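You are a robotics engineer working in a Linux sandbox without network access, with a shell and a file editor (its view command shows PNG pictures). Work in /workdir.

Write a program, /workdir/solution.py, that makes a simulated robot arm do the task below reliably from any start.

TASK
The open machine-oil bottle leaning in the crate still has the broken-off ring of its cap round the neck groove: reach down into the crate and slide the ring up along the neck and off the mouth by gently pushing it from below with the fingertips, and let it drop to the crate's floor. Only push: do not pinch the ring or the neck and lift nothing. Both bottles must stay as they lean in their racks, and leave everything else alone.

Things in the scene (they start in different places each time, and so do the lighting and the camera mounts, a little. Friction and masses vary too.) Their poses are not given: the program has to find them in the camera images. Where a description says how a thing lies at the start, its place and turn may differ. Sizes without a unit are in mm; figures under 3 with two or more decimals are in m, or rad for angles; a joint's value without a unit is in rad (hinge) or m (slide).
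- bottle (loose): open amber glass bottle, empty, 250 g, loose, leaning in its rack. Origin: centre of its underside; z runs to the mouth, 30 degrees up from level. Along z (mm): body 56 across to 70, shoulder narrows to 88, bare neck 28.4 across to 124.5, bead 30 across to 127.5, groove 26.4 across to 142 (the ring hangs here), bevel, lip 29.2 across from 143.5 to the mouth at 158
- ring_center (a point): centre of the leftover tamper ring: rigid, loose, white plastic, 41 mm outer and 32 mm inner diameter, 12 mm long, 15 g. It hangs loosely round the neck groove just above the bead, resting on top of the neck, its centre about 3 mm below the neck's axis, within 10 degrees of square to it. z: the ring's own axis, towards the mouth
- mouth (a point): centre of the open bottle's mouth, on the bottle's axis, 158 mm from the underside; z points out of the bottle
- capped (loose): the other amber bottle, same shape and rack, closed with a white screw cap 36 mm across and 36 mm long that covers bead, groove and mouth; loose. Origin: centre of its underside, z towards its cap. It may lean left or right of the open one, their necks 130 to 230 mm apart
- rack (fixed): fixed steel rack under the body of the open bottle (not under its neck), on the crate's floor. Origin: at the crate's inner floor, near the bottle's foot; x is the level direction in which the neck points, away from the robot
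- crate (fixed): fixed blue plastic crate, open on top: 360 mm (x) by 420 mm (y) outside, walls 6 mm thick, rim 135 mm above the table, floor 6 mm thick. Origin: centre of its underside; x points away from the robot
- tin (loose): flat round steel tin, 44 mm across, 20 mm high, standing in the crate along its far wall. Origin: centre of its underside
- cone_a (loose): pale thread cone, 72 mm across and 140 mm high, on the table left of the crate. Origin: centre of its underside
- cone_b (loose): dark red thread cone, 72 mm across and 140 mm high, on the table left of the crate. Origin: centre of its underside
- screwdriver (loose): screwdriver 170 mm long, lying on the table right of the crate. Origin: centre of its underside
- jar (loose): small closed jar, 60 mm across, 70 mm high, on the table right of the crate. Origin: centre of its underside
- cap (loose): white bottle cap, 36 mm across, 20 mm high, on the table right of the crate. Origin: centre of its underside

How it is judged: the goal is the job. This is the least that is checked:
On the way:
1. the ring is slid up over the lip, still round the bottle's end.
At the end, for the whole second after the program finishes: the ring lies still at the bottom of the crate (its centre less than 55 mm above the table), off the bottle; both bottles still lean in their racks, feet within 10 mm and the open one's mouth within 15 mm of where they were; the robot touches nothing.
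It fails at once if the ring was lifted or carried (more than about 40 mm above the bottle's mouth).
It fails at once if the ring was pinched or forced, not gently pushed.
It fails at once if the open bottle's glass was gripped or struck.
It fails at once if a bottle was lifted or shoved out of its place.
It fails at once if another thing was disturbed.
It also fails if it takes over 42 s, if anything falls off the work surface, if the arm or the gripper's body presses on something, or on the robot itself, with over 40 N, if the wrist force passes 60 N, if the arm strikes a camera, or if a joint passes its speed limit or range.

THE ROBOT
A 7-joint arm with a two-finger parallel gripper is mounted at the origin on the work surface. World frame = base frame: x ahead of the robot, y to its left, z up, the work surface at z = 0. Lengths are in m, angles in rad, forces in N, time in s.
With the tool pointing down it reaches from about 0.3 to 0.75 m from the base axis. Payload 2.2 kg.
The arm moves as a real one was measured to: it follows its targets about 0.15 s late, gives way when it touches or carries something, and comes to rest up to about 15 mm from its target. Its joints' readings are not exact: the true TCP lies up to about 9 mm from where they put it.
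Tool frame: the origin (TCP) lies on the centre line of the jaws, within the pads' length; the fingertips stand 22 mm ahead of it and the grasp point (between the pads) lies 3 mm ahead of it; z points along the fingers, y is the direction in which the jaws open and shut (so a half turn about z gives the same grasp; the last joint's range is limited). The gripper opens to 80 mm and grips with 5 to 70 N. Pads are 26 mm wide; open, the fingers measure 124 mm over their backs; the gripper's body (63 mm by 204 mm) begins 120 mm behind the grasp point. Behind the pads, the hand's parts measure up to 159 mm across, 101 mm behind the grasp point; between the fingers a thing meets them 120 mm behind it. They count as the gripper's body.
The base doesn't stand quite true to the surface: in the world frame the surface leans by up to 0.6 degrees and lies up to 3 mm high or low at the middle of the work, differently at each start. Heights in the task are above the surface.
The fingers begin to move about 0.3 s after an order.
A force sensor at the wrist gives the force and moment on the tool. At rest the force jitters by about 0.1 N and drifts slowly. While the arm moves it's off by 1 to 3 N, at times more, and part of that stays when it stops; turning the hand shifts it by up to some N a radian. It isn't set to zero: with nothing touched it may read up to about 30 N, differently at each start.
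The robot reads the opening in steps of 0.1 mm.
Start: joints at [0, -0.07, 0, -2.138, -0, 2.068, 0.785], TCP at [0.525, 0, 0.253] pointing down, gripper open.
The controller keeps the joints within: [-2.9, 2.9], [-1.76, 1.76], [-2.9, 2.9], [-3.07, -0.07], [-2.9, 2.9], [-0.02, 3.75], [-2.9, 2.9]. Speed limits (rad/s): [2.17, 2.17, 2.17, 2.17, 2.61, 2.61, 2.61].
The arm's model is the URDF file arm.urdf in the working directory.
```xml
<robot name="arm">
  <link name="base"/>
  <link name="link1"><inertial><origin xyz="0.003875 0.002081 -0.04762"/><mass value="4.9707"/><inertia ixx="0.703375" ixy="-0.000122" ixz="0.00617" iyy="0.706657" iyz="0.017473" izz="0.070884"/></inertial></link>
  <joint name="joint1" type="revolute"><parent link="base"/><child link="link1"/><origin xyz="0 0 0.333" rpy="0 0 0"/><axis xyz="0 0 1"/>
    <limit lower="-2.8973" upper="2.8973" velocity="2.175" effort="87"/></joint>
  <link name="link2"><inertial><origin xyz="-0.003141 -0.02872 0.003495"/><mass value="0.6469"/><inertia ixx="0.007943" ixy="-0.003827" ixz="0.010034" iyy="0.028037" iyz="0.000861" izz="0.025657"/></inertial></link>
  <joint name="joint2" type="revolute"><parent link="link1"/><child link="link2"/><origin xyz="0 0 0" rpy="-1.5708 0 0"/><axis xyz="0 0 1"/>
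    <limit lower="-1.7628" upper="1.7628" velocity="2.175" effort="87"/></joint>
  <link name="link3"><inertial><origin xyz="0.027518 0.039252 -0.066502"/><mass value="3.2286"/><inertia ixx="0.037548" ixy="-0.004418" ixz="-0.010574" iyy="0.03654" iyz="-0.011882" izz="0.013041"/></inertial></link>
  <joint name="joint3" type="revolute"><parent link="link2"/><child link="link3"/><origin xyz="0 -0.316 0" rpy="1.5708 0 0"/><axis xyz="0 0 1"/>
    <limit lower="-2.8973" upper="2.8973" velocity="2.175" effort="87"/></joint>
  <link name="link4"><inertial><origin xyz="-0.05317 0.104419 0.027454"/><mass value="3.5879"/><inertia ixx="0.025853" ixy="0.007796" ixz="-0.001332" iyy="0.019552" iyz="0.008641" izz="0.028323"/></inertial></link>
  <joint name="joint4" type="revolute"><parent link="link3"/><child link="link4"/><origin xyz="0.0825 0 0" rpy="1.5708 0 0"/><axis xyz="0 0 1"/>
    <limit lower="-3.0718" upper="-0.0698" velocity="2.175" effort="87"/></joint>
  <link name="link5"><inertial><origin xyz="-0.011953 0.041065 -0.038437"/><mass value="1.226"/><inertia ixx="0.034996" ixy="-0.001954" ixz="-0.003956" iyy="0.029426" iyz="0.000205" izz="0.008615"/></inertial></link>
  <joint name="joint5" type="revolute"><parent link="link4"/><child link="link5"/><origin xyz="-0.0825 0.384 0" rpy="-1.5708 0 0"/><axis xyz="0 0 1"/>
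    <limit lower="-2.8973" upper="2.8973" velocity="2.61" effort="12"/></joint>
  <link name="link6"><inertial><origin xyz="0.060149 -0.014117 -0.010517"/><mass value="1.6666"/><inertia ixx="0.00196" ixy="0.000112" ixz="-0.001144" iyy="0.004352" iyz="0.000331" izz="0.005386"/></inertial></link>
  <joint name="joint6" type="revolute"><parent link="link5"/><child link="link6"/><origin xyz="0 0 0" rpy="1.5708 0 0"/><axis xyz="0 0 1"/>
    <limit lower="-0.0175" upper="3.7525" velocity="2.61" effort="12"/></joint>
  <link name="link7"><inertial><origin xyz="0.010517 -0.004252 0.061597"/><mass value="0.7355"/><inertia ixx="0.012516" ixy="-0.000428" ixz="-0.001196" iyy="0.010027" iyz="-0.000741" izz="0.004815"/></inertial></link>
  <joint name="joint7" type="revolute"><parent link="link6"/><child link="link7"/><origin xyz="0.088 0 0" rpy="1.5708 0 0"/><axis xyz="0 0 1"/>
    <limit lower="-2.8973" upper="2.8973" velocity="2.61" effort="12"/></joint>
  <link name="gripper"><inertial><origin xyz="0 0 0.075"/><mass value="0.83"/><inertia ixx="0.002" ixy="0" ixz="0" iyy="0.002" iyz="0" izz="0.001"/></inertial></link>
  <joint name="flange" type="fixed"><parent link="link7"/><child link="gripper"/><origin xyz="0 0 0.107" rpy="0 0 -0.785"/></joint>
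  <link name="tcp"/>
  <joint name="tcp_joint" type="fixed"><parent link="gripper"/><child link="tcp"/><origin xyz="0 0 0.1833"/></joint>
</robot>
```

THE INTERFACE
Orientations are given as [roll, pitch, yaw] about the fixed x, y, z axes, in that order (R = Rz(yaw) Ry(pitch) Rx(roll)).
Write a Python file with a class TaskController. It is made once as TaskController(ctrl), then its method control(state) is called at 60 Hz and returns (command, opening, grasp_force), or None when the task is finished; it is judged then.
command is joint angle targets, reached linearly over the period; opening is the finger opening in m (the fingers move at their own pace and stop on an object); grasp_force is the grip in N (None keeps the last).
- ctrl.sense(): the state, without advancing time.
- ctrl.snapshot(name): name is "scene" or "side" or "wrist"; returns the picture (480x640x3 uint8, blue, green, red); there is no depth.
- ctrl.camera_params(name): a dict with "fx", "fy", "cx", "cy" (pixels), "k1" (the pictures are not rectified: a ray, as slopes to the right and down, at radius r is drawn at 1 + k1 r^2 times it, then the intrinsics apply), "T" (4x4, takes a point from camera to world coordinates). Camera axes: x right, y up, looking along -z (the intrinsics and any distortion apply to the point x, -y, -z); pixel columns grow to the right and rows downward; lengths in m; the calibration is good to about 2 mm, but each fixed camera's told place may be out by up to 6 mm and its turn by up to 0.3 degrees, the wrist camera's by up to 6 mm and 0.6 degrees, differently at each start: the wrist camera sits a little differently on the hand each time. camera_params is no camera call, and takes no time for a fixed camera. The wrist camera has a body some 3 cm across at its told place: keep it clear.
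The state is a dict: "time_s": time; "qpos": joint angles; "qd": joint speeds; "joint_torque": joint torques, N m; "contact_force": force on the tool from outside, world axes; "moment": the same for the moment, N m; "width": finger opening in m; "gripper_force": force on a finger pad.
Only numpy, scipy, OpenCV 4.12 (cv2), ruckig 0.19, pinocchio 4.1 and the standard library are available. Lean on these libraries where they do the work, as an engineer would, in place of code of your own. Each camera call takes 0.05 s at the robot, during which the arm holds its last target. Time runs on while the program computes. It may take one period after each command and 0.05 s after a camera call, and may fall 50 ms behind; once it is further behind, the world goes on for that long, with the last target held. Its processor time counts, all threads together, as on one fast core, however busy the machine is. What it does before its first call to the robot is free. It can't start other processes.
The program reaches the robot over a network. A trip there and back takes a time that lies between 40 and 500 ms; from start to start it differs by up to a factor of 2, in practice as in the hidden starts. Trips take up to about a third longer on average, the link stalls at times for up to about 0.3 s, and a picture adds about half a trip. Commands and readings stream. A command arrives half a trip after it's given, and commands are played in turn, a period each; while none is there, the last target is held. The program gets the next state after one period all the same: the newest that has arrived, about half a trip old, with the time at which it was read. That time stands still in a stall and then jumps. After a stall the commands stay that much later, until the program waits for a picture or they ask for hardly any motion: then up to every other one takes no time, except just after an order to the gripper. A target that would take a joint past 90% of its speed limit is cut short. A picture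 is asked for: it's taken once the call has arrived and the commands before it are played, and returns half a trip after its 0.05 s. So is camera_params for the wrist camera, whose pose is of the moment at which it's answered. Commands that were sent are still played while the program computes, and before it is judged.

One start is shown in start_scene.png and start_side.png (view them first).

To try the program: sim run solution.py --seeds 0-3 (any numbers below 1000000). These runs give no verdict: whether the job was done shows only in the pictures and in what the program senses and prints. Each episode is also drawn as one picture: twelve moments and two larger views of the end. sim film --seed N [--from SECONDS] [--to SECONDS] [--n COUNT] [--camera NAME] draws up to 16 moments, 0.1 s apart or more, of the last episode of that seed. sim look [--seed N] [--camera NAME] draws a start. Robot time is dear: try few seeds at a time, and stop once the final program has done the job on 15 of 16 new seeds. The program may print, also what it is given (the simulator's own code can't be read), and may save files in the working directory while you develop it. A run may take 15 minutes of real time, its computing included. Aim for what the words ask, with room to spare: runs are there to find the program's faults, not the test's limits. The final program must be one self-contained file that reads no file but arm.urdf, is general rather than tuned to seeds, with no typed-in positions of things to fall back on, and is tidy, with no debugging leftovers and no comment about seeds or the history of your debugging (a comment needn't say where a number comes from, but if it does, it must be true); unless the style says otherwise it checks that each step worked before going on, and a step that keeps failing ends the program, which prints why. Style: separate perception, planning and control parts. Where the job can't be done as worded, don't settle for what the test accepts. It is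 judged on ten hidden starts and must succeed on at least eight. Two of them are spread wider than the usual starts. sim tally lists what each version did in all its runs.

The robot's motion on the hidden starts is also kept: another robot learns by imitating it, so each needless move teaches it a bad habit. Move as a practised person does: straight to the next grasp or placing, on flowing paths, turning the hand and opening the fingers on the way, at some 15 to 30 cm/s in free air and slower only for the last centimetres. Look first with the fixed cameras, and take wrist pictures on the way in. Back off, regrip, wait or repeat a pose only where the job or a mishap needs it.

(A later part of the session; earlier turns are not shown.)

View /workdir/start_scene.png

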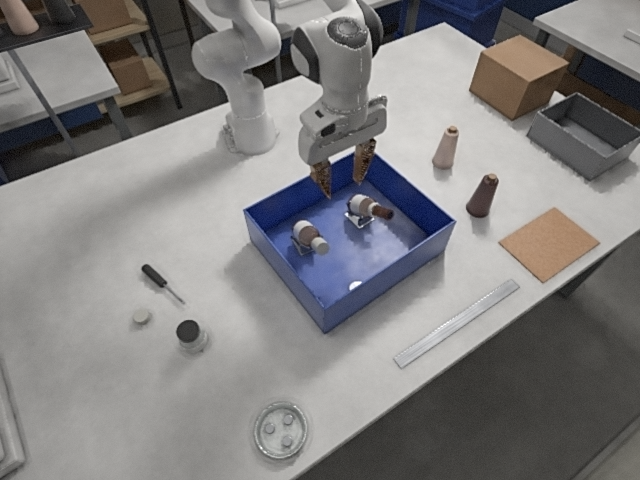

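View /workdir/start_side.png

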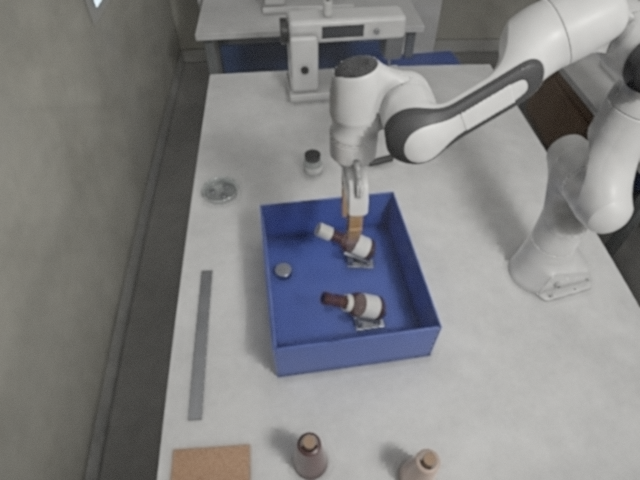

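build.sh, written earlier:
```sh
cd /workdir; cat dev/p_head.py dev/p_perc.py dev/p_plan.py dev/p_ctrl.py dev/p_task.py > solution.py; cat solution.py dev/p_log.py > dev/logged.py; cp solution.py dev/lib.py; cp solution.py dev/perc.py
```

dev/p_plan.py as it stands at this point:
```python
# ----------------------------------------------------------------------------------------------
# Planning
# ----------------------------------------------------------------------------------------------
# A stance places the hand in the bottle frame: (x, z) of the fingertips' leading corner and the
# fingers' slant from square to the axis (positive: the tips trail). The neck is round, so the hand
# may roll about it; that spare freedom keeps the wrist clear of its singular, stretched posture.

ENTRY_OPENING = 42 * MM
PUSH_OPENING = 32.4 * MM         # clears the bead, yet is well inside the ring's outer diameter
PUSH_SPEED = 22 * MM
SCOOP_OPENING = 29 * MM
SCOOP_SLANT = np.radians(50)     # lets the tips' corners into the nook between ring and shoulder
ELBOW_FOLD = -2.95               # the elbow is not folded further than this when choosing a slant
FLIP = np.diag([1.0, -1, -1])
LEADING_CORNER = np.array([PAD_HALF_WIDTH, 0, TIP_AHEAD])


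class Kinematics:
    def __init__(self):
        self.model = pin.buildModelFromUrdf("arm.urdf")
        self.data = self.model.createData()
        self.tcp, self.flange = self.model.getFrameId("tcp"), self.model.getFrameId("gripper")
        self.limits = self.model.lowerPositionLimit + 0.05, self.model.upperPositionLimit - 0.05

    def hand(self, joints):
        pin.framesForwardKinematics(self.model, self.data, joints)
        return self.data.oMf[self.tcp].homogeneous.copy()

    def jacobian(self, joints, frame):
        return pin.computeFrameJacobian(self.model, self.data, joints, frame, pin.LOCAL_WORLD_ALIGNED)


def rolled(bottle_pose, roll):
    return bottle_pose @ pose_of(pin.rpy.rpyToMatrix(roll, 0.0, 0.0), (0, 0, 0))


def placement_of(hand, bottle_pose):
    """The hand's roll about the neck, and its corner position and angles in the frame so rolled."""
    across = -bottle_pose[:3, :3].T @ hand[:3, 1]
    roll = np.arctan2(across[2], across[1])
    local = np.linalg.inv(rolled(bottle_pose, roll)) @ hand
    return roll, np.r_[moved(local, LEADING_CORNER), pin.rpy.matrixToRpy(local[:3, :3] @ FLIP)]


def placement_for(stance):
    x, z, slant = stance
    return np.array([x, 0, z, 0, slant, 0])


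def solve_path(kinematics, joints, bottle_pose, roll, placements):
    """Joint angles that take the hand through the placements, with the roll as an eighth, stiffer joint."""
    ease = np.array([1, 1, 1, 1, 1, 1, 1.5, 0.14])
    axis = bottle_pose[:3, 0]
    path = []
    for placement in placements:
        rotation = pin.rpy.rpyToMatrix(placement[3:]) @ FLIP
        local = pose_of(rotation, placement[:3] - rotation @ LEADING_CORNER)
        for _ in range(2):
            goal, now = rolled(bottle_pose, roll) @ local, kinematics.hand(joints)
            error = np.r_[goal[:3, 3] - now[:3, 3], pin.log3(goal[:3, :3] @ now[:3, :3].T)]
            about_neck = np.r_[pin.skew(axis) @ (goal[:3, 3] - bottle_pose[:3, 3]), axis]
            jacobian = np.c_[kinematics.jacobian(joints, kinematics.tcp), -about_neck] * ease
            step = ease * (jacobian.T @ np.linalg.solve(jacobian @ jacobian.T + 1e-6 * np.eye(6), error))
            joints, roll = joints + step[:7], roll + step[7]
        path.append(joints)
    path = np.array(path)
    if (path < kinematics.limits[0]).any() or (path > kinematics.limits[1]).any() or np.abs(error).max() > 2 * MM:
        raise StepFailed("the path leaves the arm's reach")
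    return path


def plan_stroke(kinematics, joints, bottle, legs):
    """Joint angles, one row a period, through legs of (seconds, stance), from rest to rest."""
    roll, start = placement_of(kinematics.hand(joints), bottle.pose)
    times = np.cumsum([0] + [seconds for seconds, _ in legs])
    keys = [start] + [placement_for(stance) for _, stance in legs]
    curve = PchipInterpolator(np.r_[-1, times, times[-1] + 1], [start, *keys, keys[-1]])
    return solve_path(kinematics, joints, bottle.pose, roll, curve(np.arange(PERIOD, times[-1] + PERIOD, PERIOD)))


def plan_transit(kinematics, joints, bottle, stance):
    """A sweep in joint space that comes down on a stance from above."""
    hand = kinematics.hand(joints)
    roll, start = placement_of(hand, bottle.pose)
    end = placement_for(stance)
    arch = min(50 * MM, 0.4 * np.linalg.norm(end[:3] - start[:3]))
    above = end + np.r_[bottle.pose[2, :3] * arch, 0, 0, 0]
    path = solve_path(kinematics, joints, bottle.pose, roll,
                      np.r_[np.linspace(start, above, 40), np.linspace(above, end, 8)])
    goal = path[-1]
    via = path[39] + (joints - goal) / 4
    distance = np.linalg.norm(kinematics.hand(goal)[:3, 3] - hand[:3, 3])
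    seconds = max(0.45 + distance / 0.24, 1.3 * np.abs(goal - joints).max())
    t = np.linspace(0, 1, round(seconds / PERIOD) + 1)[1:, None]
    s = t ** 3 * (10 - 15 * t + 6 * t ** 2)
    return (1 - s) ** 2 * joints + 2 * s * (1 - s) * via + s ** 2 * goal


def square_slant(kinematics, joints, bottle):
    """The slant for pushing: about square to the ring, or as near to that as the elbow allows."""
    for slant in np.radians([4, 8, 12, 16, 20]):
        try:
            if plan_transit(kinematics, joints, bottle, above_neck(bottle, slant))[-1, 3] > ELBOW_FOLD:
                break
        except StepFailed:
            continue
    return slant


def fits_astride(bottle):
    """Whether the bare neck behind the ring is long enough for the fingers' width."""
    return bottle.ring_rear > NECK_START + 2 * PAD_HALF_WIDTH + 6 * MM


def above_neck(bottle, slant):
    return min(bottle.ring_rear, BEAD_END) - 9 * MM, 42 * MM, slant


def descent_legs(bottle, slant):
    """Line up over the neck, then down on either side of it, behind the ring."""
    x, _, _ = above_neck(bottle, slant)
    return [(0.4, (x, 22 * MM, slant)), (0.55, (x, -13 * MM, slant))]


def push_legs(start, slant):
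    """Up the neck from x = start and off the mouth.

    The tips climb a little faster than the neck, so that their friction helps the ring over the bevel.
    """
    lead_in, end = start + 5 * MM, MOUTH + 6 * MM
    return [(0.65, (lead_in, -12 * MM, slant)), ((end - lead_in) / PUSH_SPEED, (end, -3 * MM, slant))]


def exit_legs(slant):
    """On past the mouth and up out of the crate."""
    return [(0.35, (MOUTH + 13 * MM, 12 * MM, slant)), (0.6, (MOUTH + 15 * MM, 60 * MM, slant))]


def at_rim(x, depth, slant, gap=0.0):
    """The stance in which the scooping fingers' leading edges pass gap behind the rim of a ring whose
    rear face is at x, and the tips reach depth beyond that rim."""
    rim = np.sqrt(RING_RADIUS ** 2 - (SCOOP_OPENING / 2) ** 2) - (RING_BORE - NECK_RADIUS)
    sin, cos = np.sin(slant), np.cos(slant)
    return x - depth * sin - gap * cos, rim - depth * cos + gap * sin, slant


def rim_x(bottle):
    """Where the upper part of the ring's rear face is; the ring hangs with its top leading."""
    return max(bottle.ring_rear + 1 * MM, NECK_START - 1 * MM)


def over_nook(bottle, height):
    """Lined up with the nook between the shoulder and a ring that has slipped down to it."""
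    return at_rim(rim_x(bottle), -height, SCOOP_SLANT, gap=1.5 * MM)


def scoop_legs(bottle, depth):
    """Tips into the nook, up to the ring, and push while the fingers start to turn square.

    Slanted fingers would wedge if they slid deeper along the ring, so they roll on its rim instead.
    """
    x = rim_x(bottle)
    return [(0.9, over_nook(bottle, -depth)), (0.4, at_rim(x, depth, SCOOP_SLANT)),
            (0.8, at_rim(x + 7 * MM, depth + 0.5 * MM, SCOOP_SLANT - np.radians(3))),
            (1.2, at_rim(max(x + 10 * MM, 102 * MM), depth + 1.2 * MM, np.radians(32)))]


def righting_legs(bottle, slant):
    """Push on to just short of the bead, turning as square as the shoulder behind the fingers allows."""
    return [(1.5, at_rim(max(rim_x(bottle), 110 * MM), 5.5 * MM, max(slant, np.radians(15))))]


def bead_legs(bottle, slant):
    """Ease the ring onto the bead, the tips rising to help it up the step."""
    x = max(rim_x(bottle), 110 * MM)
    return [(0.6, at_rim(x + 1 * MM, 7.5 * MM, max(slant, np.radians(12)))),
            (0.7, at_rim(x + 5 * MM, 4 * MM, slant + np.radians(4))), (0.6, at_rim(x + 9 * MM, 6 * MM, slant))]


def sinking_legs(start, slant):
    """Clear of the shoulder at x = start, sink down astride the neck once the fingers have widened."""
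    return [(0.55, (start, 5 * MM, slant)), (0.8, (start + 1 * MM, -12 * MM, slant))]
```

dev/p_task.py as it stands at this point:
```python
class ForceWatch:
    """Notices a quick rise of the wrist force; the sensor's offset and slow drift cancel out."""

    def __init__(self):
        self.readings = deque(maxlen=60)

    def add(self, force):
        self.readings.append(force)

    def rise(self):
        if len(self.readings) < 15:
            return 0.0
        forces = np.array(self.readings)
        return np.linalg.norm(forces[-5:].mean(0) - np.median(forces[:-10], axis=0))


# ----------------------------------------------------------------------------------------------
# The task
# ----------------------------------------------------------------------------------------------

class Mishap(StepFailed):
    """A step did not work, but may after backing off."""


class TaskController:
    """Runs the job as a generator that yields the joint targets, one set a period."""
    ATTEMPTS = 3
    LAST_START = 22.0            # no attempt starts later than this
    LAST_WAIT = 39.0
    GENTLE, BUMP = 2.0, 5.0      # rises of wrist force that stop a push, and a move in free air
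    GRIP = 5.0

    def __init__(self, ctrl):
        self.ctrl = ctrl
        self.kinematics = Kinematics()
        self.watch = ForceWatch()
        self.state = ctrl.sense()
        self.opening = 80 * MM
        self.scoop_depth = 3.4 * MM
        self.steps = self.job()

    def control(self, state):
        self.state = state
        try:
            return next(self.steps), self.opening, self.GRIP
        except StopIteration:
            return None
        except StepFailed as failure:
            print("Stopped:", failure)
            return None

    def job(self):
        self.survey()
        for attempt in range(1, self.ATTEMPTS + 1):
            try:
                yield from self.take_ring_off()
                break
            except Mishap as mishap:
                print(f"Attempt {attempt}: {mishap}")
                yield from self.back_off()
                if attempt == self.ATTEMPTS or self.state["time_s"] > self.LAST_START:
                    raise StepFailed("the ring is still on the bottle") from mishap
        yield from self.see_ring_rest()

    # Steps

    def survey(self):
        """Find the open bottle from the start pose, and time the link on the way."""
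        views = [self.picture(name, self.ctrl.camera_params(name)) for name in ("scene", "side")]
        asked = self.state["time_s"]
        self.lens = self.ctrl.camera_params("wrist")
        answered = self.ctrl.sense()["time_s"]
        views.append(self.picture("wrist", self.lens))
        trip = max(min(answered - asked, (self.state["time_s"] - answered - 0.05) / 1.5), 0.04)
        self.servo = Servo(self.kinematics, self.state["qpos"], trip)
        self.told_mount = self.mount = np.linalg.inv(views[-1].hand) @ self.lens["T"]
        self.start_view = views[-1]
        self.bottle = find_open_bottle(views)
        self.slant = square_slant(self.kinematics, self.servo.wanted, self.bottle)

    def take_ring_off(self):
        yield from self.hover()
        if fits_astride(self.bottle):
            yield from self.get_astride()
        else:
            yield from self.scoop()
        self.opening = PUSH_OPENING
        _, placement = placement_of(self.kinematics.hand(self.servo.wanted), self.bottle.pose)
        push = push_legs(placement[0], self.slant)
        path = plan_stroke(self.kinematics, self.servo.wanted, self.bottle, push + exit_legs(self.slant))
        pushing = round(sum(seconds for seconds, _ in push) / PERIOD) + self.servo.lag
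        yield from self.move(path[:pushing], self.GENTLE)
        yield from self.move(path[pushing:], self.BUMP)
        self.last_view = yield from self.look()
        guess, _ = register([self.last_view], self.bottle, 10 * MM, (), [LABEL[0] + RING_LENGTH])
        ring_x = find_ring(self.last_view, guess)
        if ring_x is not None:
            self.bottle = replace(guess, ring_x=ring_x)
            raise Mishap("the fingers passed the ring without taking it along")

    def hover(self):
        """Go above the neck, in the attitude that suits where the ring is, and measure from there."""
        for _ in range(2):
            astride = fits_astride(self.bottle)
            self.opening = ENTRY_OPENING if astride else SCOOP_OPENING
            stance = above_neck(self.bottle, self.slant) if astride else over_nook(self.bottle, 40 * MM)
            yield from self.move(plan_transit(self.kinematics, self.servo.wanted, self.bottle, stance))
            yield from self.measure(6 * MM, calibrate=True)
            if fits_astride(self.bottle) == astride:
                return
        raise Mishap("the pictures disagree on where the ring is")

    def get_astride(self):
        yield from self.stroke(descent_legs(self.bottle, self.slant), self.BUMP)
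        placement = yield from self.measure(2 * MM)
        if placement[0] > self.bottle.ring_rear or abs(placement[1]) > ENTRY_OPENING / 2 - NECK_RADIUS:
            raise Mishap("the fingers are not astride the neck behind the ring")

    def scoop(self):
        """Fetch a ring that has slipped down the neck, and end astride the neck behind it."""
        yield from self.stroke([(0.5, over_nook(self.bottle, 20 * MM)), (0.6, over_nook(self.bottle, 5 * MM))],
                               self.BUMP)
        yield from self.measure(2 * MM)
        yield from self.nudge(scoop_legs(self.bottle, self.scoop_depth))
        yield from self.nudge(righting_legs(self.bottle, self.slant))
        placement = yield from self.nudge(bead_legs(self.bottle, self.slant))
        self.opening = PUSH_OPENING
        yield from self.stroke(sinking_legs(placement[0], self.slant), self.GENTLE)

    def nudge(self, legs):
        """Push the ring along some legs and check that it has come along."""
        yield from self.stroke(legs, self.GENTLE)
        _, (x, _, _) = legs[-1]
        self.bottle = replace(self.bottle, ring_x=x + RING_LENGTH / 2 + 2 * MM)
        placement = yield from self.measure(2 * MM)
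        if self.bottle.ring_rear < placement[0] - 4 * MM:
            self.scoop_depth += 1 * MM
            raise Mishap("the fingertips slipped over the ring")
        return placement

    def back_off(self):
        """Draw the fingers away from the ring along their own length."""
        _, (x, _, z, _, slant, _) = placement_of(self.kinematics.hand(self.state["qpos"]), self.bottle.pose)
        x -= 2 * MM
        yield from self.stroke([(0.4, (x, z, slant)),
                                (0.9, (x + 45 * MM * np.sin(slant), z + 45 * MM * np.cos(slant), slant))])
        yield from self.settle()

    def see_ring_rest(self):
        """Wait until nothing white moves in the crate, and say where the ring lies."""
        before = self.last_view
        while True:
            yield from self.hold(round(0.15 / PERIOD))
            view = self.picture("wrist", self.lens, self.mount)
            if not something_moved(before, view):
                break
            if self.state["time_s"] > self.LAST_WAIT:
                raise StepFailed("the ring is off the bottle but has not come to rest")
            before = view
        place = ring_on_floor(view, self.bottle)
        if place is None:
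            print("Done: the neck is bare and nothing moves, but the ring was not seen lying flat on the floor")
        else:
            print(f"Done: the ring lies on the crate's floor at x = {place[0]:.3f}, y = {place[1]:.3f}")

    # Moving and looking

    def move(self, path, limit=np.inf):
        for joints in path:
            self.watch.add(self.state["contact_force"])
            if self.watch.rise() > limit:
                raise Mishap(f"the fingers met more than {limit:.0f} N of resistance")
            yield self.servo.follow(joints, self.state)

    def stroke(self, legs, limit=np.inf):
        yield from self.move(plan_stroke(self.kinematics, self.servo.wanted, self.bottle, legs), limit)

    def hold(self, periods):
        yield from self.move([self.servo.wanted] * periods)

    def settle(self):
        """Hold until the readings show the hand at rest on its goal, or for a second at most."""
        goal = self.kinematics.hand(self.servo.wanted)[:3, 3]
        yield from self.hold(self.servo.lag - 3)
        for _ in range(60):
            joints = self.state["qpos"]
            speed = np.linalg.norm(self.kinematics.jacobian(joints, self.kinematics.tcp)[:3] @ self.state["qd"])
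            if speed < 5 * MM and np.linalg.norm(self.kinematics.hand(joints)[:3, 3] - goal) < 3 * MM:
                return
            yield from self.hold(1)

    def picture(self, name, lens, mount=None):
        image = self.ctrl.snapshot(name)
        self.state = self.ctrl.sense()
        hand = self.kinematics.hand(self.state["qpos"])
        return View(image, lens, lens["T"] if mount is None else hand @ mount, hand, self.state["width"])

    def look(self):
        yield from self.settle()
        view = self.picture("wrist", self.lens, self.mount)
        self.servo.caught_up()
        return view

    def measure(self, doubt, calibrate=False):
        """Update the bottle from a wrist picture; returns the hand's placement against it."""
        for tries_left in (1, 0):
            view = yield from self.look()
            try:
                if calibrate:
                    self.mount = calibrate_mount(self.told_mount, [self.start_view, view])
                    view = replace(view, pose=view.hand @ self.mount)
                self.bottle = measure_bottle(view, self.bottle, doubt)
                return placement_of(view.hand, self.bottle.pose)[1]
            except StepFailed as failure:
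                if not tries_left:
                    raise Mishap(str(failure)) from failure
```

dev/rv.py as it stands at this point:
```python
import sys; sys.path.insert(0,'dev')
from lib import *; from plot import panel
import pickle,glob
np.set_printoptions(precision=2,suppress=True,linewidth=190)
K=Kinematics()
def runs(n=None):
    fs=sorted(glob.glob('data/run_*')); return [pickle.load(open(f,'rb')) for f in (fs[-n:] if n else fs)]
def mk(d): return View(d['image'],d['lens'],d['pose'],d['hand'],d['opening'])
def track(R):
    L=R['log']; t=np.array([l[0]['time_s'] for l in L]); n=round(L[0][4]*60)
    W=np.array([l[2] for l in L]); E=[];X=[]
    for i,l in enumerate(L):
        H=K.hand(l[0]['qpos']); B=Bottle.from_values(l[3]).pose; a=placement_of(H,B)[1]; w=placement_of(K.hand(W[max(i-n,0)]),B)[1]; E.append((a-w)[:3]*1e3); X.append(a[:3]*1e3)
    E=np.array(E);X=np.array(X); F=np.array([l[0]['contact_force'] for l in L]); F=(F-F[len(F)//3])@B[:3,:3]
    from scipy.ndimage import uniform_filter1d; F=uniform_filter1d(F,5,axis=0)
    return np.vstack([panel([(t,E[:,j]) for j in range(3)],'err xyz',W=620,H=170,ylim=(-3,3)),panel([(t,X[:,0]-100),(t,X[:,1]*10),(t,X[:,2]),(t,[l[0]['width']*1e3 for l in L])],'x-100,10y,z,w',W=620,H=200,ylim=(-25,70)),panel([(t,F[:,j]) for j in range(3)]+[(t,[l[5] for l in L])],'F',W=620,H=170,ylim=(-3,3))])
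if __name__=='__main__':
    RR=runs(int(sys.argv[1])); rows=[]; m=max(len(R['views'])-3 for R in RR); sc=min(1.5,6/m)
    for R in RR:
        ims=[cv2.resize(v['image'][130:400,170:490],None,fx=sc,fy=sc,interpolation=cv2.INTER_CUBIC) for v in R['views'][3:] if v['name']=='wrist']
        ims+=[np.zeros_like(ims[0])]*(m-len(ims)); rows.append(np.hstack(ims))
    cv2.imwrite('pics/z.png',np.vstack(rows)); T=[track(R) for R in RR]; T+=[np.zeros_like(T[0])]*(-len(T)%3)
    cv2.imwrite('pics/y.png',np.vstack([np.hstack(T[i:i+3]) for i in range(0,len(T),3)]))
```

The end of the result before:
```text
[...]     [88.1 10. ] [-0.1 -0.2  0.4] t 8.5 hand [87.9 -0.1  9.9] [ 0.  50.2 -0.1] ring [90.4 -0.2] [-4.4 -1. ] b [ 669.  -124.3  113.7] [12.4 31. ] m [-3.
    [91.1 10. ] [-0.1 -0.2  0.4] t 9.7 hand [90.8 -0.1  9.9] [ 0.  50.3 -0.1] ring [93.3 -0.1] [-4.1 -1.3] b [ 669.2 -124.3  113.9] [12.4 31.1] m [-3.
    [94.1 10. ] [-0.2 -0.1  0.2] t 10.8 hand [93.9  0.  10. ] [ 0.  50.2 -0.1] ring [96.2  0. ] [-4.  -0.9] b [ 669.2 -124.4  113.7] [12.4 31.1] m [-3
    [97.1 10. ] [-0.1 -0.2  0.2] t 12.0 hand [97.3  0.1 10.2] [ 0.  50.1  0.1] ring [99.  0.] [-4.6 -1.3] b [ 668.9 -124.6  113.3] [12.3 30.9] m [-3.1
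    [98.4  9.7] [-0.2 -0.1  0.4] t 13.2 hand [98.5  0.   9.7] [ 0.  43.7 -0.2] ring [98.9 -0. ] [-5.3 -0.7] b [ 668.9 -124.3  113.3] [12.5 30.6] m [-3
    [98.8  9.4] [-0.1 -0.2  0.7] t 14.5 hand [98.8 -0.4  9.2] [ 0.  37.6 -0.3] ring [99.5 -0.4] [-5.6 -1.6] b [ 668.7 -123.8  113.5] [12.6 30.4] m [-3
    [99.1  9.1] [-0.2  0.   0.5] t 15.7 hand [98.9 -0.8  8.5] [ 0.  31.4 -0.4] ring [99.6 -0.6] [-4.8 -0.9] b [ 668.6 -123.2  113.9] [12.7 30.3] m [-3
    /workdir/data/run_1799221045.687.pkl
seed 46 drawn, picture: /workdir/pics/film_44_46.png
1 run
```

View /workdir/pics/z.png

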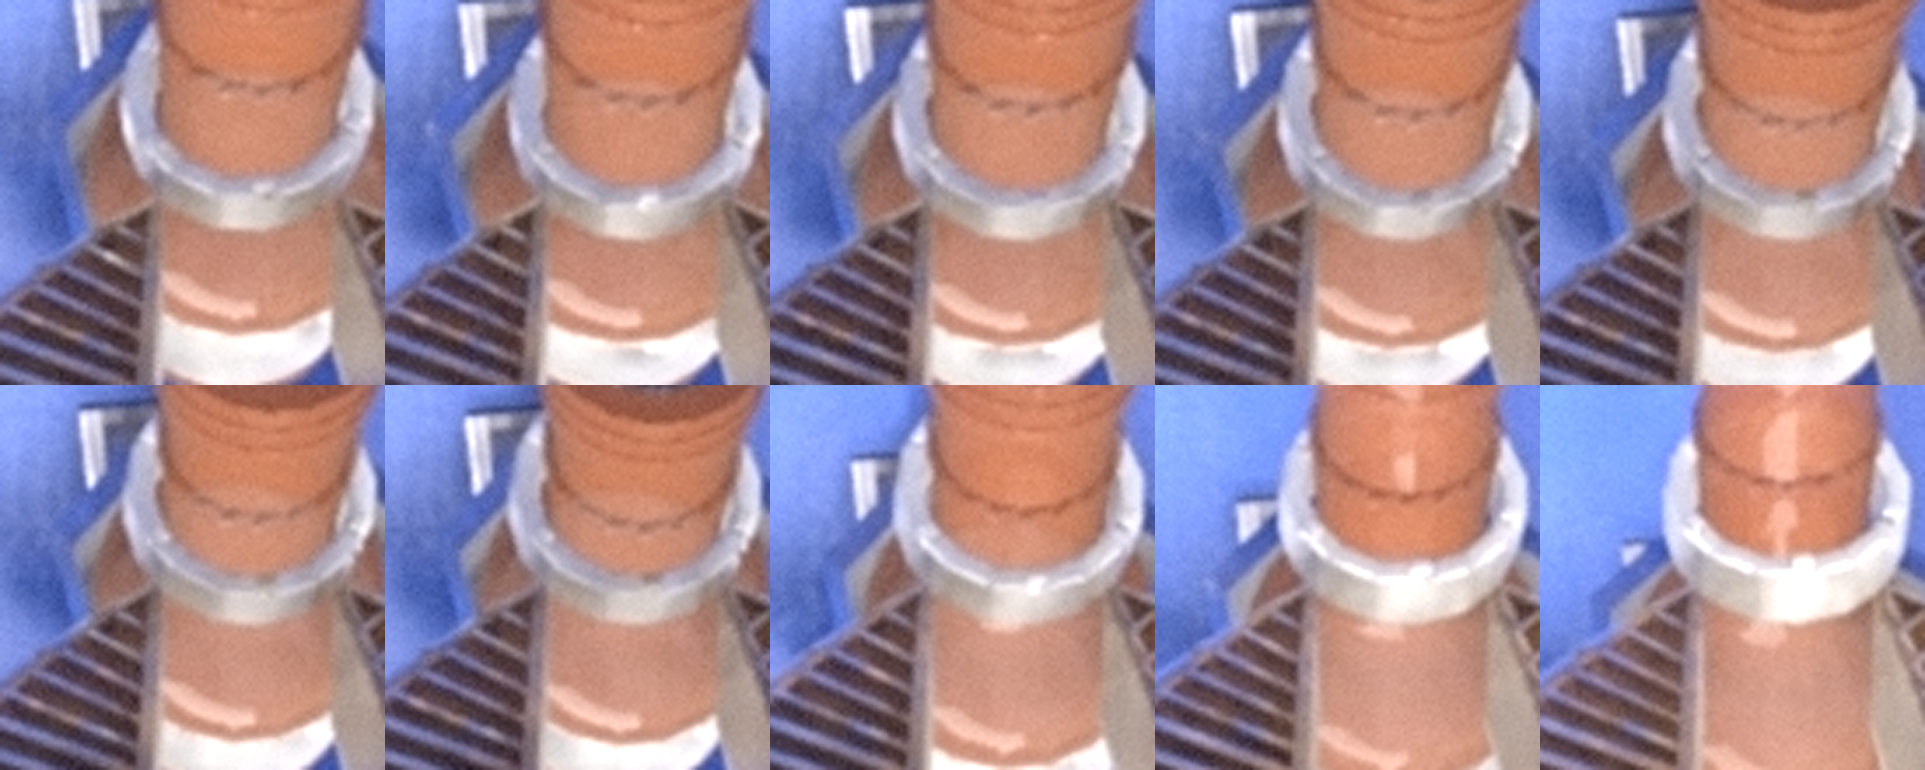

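```bash
cd /workdir; cat > dev/t11.py <<'E'
from rv import *
from scipy.ndimage import uniform_filter1d
P=[]
for f,k in (('1799220778.914',1),('1799220833.754',1),('1799220916.491',1),('1799220916.491',6),('1799220574.679',1)):
    R=pickle.load(open(f'data/old/run_{f}.pkl','rb')); W=[d for d in R['views'] if 'fit' in d]; b=Bottle.from_values(W[k]['fit']); L=[l for l in R['log'] if W[k+1]['state']['time_s']>l[0]['time_s']>W[k]['state']['time_s']]
    A=np.array([placement_of(K.hand(l[0]['qpos']),b.pose)[1] for l in L])*1e3; B=np.array([placement_of(K.hand(l[2]),b.pose)[1] for l in L])*1e3; t=[l[0]['time_s'] for l in L]
    F=np.array([l[0]['contact_force'] for l in L]); F=uniform_filter1d((F-F[0:30].mean(0))@b.pose[:3,:3],9,axis=0)
    P.append(np.hstack([panel([(A[:,0],A[:,2]),(B[:,0],B[:,2]),(A[:,0],A[:,1]+8)],'path',ylim=(6,17)),panel([(A[:,0],F[:,j]) for j in range(3)]+[(A[:,0],[l[0]['gripper_force'] for l in L])],'F vs x',ylim=(-1,2))]))
cv2.imwrite('pics/z.png',np.vstack(P))
E
python3 dev/t11.py
```

View /workdir/pics/z.png

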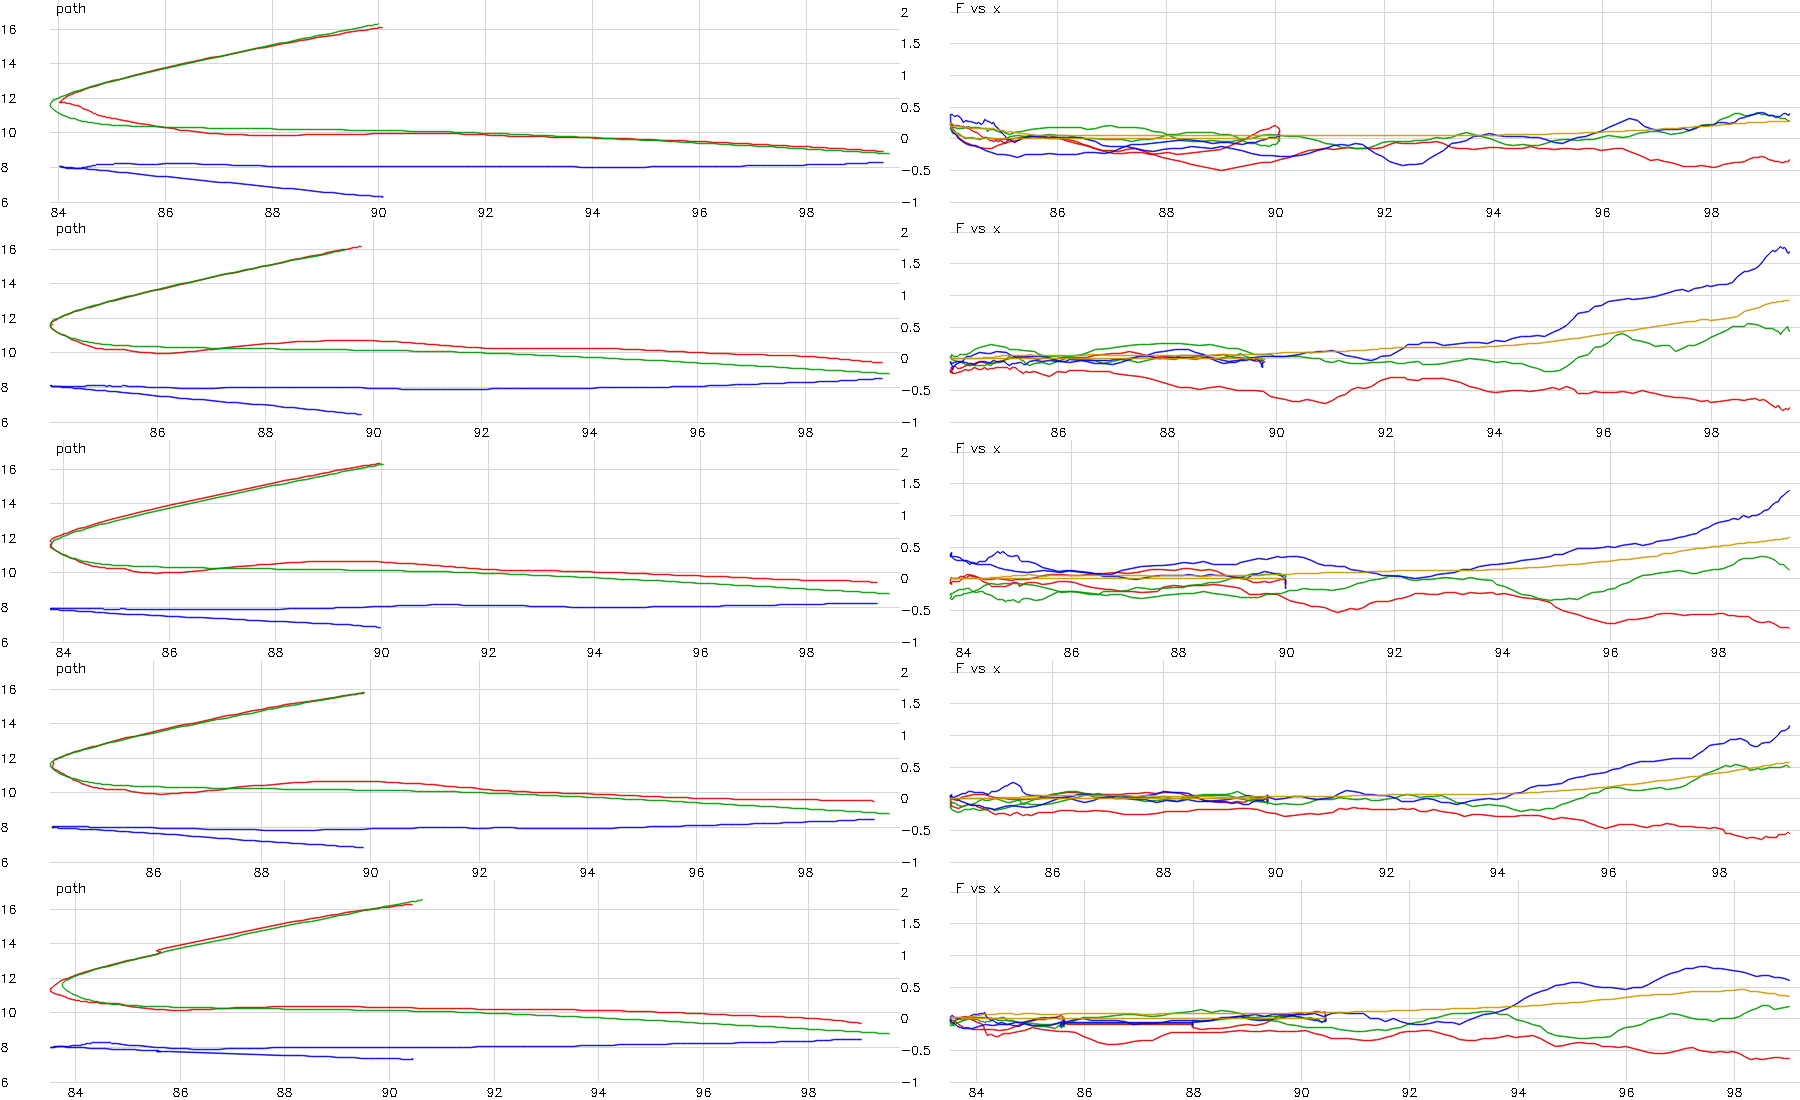

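```bash
cd /workdir; cat > dev/t12.py <<'E'
from rv import *
from scipy.ndimage import uniform_filter1d
P=[]
for f in ('1799220298.855','1799220335.774','1799220408.207','1799220445.857'):
    R=pickle.load(open(f'data/old/run_{f}.pkl','rb')); W=[d for d in R['views'] if 'fit' in d]; L=[l for l in R['log'] if l[0]['time_s']>W[1]['state']['time_s']+1]; t=[l[0]['time_s'] for l in L]
    F=np.array([l[0]['contact_force'] for l in L]); F=uniform_filter1d((F-F[0:30].mean(0))@K.hand(L[0][2])[:3,:3],5,axis=0)
    P.append(panel([(t,-F[:,2]),(t,[l[0]['gripper_force'] for l in L])],f,ylim=(-.4,1.5)))
for f in ('1799220943.035','1799220941.749','1799220778.914','1799220833.754'):
    L=pickle.load(open(f'data/old/run_{f}.pkl','rb'))['log']; t=[l[0]['time_s'] for l in L]
    P.append(panel([(t,[l[0]['gripper_force'] for l in L])],f))
cv2.imwrite('pics/z.png',np.hstack([np.vstack(P[:4]),np.vstack(P[4:])]))
E
python3 dev/t12.py
```

View /workdir/pics/z.png

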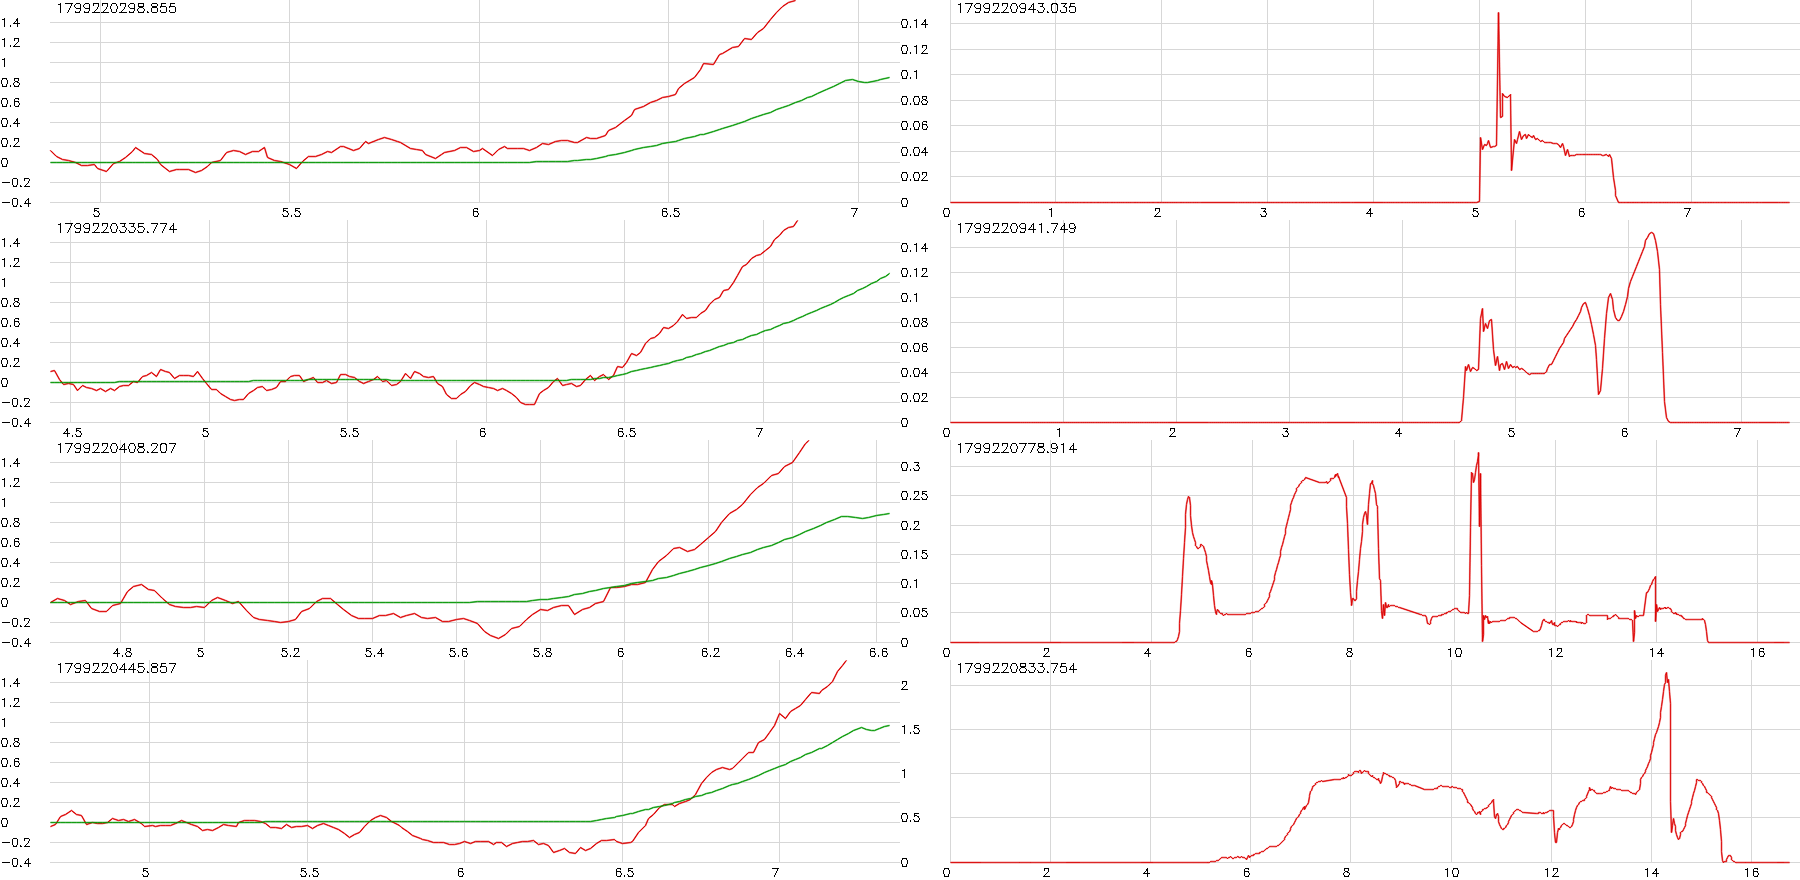

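```bash
cd /workdir; python3 - <<'E'
s=open('dev/p_plan.py').read()
s=s.replace("ELBOW_FOLD =","NOOK_DEPTH = 4.9 * MM            # so slanted, the tips meet the shoulder this far beyond the ring's rim\nELBOW_FOLD =")
a=s.index('def scoop_legs'); b=s.index('def bead_legs')
s=s[:a]+'''def scoop_legs(bottle):
    """From the bottom of the nook up to the ring, then push while the fingers start to turn square.

    Slanted fingers would wedge if they slid deeper along the ring, so they roll on its rim instead.
    """
    x, depth = rim_x(bottle), NOOK_DEPTH - 0.3 * MM
    return [(0.5, at_rim(x + 0.5 * MM, depth, SCOOP_SLANT)),
            (0.8, at_rim(x + 7 * MM, depth, SCOOP_SLANT - np.radians(4))),
            (1.2, at_rim(max(x + 10 * MM, 102 * MM), depth - 0.4 * MM, np.radians(31)))]


def righting_legs(bottle, slant):
    """Push on to just short of the bead, turning as square as the shoulder behind the fingers allows."""
    return [(1.5, at_rim(max(rim_x(bottle), 110 * MM), 5.5 * MM, max(slant, np.radians(15))))]


'''+s[b:]
s=s.replace("gap=1.5 * MM","gap=1.8 * MM")
open('dev/p_plan.py','w').write(s)
s=open('dev/p_task.py').read()
s=s.replace("        self.scoop_depth = 3.4 * MM\n","").replace("            self.scoop_depth += 1 * MM\n","")
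s=s.replace('''        yield from self.nudge(scoop_legs(self.bottle, self.scoop_depth))
''','''        yield from self.feel_nook()
        yield from self.nudge(scoop_legs(self.bottle))
''')
s=s.replace('''    def nudge(''','''    def feel_nook(self):
        """Sink the tips until they just touch the shoulder, which tells its distance better than a picture."""
        legs = [(0.7, over_nook(self.bottle, -1.5 * MM)), (1.7, over_nook(self.bottle, -NOOK_DEPTH - 3 * MM))]
        for joints in plan_stroke(self.kinematics, self.servo.wanted, self.bottle, legs):
            if self.state["gripper_force"] > self.TOUCH:
                break
            yield from self.move([joints], self.GENTLE)
        hand = self.kinematics.hand(self.state["qpos"])
        _, (x, _, z, _, _, _) = placement_of(hand, self.bottle.pose)
        floor_x, floor_z, slant = over_nook(self.bottle, -NOOK_DEPTH)
        further = (floor_x - x) * np.sin(slant) + (floor_z - z) * np.cos(slant)
        print("further", further)
        if further < -3 * MM:
            raise Mishap("the fingertips landed on the ring")
        self.bottle = replace(self.bottle, place=self.bottle.place + further * hand[:3, 2])
        self.mount = pose_of(np.eye(3), (0, 0, further)) @ self.mount

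    def nudge(''')
s=s.replace('''    GRIP = 5.0
''','''    TOUCH, PINCH = 0.08, 1.2     # pad forces that show a touch, and that stop any move
    GRIP = 5.0
''').replace('''            if self.watch.rise() > limit:
                raise Mishap(f"the fingers met more than {limit:.0f} N of resistance")
''','''            if limit and (self.watch.rise() > limit or self.state["gripper_force"] > self.PINCH):
                raise Mishap("the fingers met too much resistance")
''').replace("limit=np.inf","limit=None")
open('dev/p_task.py','w').write(s)
s=open('dev/rv.py').read()
s=s.replace("[l[5] for l in L]","[l[0]['gripper_force']*3 for l in L]").replace("'F',W","'F, 3pad',W")
open('dev/rv.py','w').write(s)
E
sh dev/build.sh; mv data/run_* data/old; for s in 37 46 4; do sim run dev/logged.py --seeds $s | cut -c1-120; done; python3 dev/rv.py 3
```

View /workdir/pics/y.png

```text
seed 37: ran (18.95 s, 0.7 s of it while the program computed)
  peaks (forces smoothed over 0.04 s; joint_speed as a share of its limit): {'wrist_N': 2.45, 'joint_speed': 0.66}
  printed:
    t 2.4 hand [122.1   7.3  41.2] [ 0.  50.6 -2.3] ring [86.1  0. ] [-4.3  0.3] b [ 663.  -178.3  111.3] [-1.3 30.4] m 
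    t 3.9 hand [89.9 -1.8 16.4] [ 0.  50.1 -0. ] ring [86.7 -0.1] [-4.8  0.3] b [ 662.6 -176.6  112.4] [-1.3 30.5] m [ 2
    further -0.00024214158132235332
    t 8.2 hand [99.3 -1.   7.7] [ 0.  30.4 -0.1] ring [100.6  -0.6] [-5.1  0. ] b [ 662.8 -175.4  114. ] [-1.1 30.1] m [
    t 10.0 hand [108.3  -1.1   5.6] [ 0.  14.7 -0.1] ring [109.2   0. ] [-4.1 -1.5] b [ 662.3 -174.3  115.7] [-1.1 29.9]
    t 12.2 hand [119.6  -0.1   5.6] [0.  3.8 0.1] ring [120.1  -0. ] [-3.2  0.3] b [ 661.3 -174.2  116.6] [-1.1 29.9] m 
    Done: the ring lies on the crate's floor at x = 0.764, y = -0.187
    /workdir/data/run_1799221197.754.pkl
seed 37 drawn, picture: /workdir/pics/film_45_37.png
1 run
seed 46: ran (18.72 s, 0.61 s of it while the program computed)
  peaks (forces smoothed over 0.04 s; joint_speed as a share of its limit): {'wrist_N': 1.87, 'joint_speed': 0.66}
  printed:
    t 2.2 hand [119.    3.4  41.7] [ 0.  50.9 -0.1] ring [86.1  0. ] [-4.7 -0.1] b [ 669.7 -125.4  113. ] [12.3 30.6] m 
    t 3.7 hand [89.8 -1.2 16.6] [ 0.  50.2  0.1] ring [86.5 -0.1] [-4.6 -0. ] b [ 669.1 -124.4  113.7] [12.2 30.8] m [-3
    further 8.308374653910201e-05
    t 8.0 hand [99.7 -0.9  8.3] [ 0.  30.5 -0.4] ring [100.4  -0.7] [-4.6 -1.1] b [ 668.6 -123.1  114.1] [12.6 30.3] m [
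    t 9.8 hand [108.6  -1.4   5.9] [ 0.  14.6 -0.2] ring [109.1  -0.6] [-3.5 -1.1] b [ 667.9 -121.8  115.2] [12.8 30. ] 
    t 12.0 hand [119.   -0.2   5.2] [ 0.   4.2 -0.1] ring [118.   0.] [-6.6 -0.6] b [ 667.  -121.6  116.6] [12.9 30.2] m
    Done: the ring lies on the crate's floor at x = 0.769, y = -0.100
    /workdir/data/run_1799221249.821.pkl
seed 46 drawn, picture: /workdir/pics/film_46_46.png
1 run
seed 4: ran (18.86 s, 0.65 s of it while the program computed)
  peaks (forces smoothed over 0.04 s; joint_speed as a share of its limit): {'wrist_N': 1.76, 'joint_speed': 0.41}
  printed:
    t 1.8 hand [108.9   0.9  42.2] [-0.  50.6  0.1] ring [86.4 -0.1] [-4.4 -0.7] b [572.7   8.2 114.3] [-20.4  30.4] m [
    t 3.3 hand [90.3 -0.6 16.6] [ 0.  50.1 -0.1] ring [86.1 -0. ] [-4.2 -0.4] b [572.3   9.  114.6] [-20.3  30.5] m [ 0.
    further 0.00040777737844797707
    t 8.1 hand [99.4 -1.5  7.3] [ 0.  30.4 -0.3] ring [101.1  -0.5] [-4.4  1.4] b [572.1  11.  116.2] [-19.9  30. ] m [ 
    t 9.9 hand [108.8  -2.5   4.9] [ 0.  14.8 -0.1] ring [110.2  -0.6] [-4.1 -1. ] b [571.5  13.4 118.8] [-19.7  29.9] m
    t 12.2 hand [120.8  -1.9   5.8] [ 0.   3.7 -0. ] ring [120.5  -0.4] [-10.3   2.8] b [570.5  15.4 119.7] [-19.6  29.7
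    Done: the ring lies on the crate's floor at x = 0.669, y = -0.027
    /workdir/data/run_1799221300.646.pkl
seed 4 drawn, picture: /workdir/pics/film_47_4.png
1 run
```

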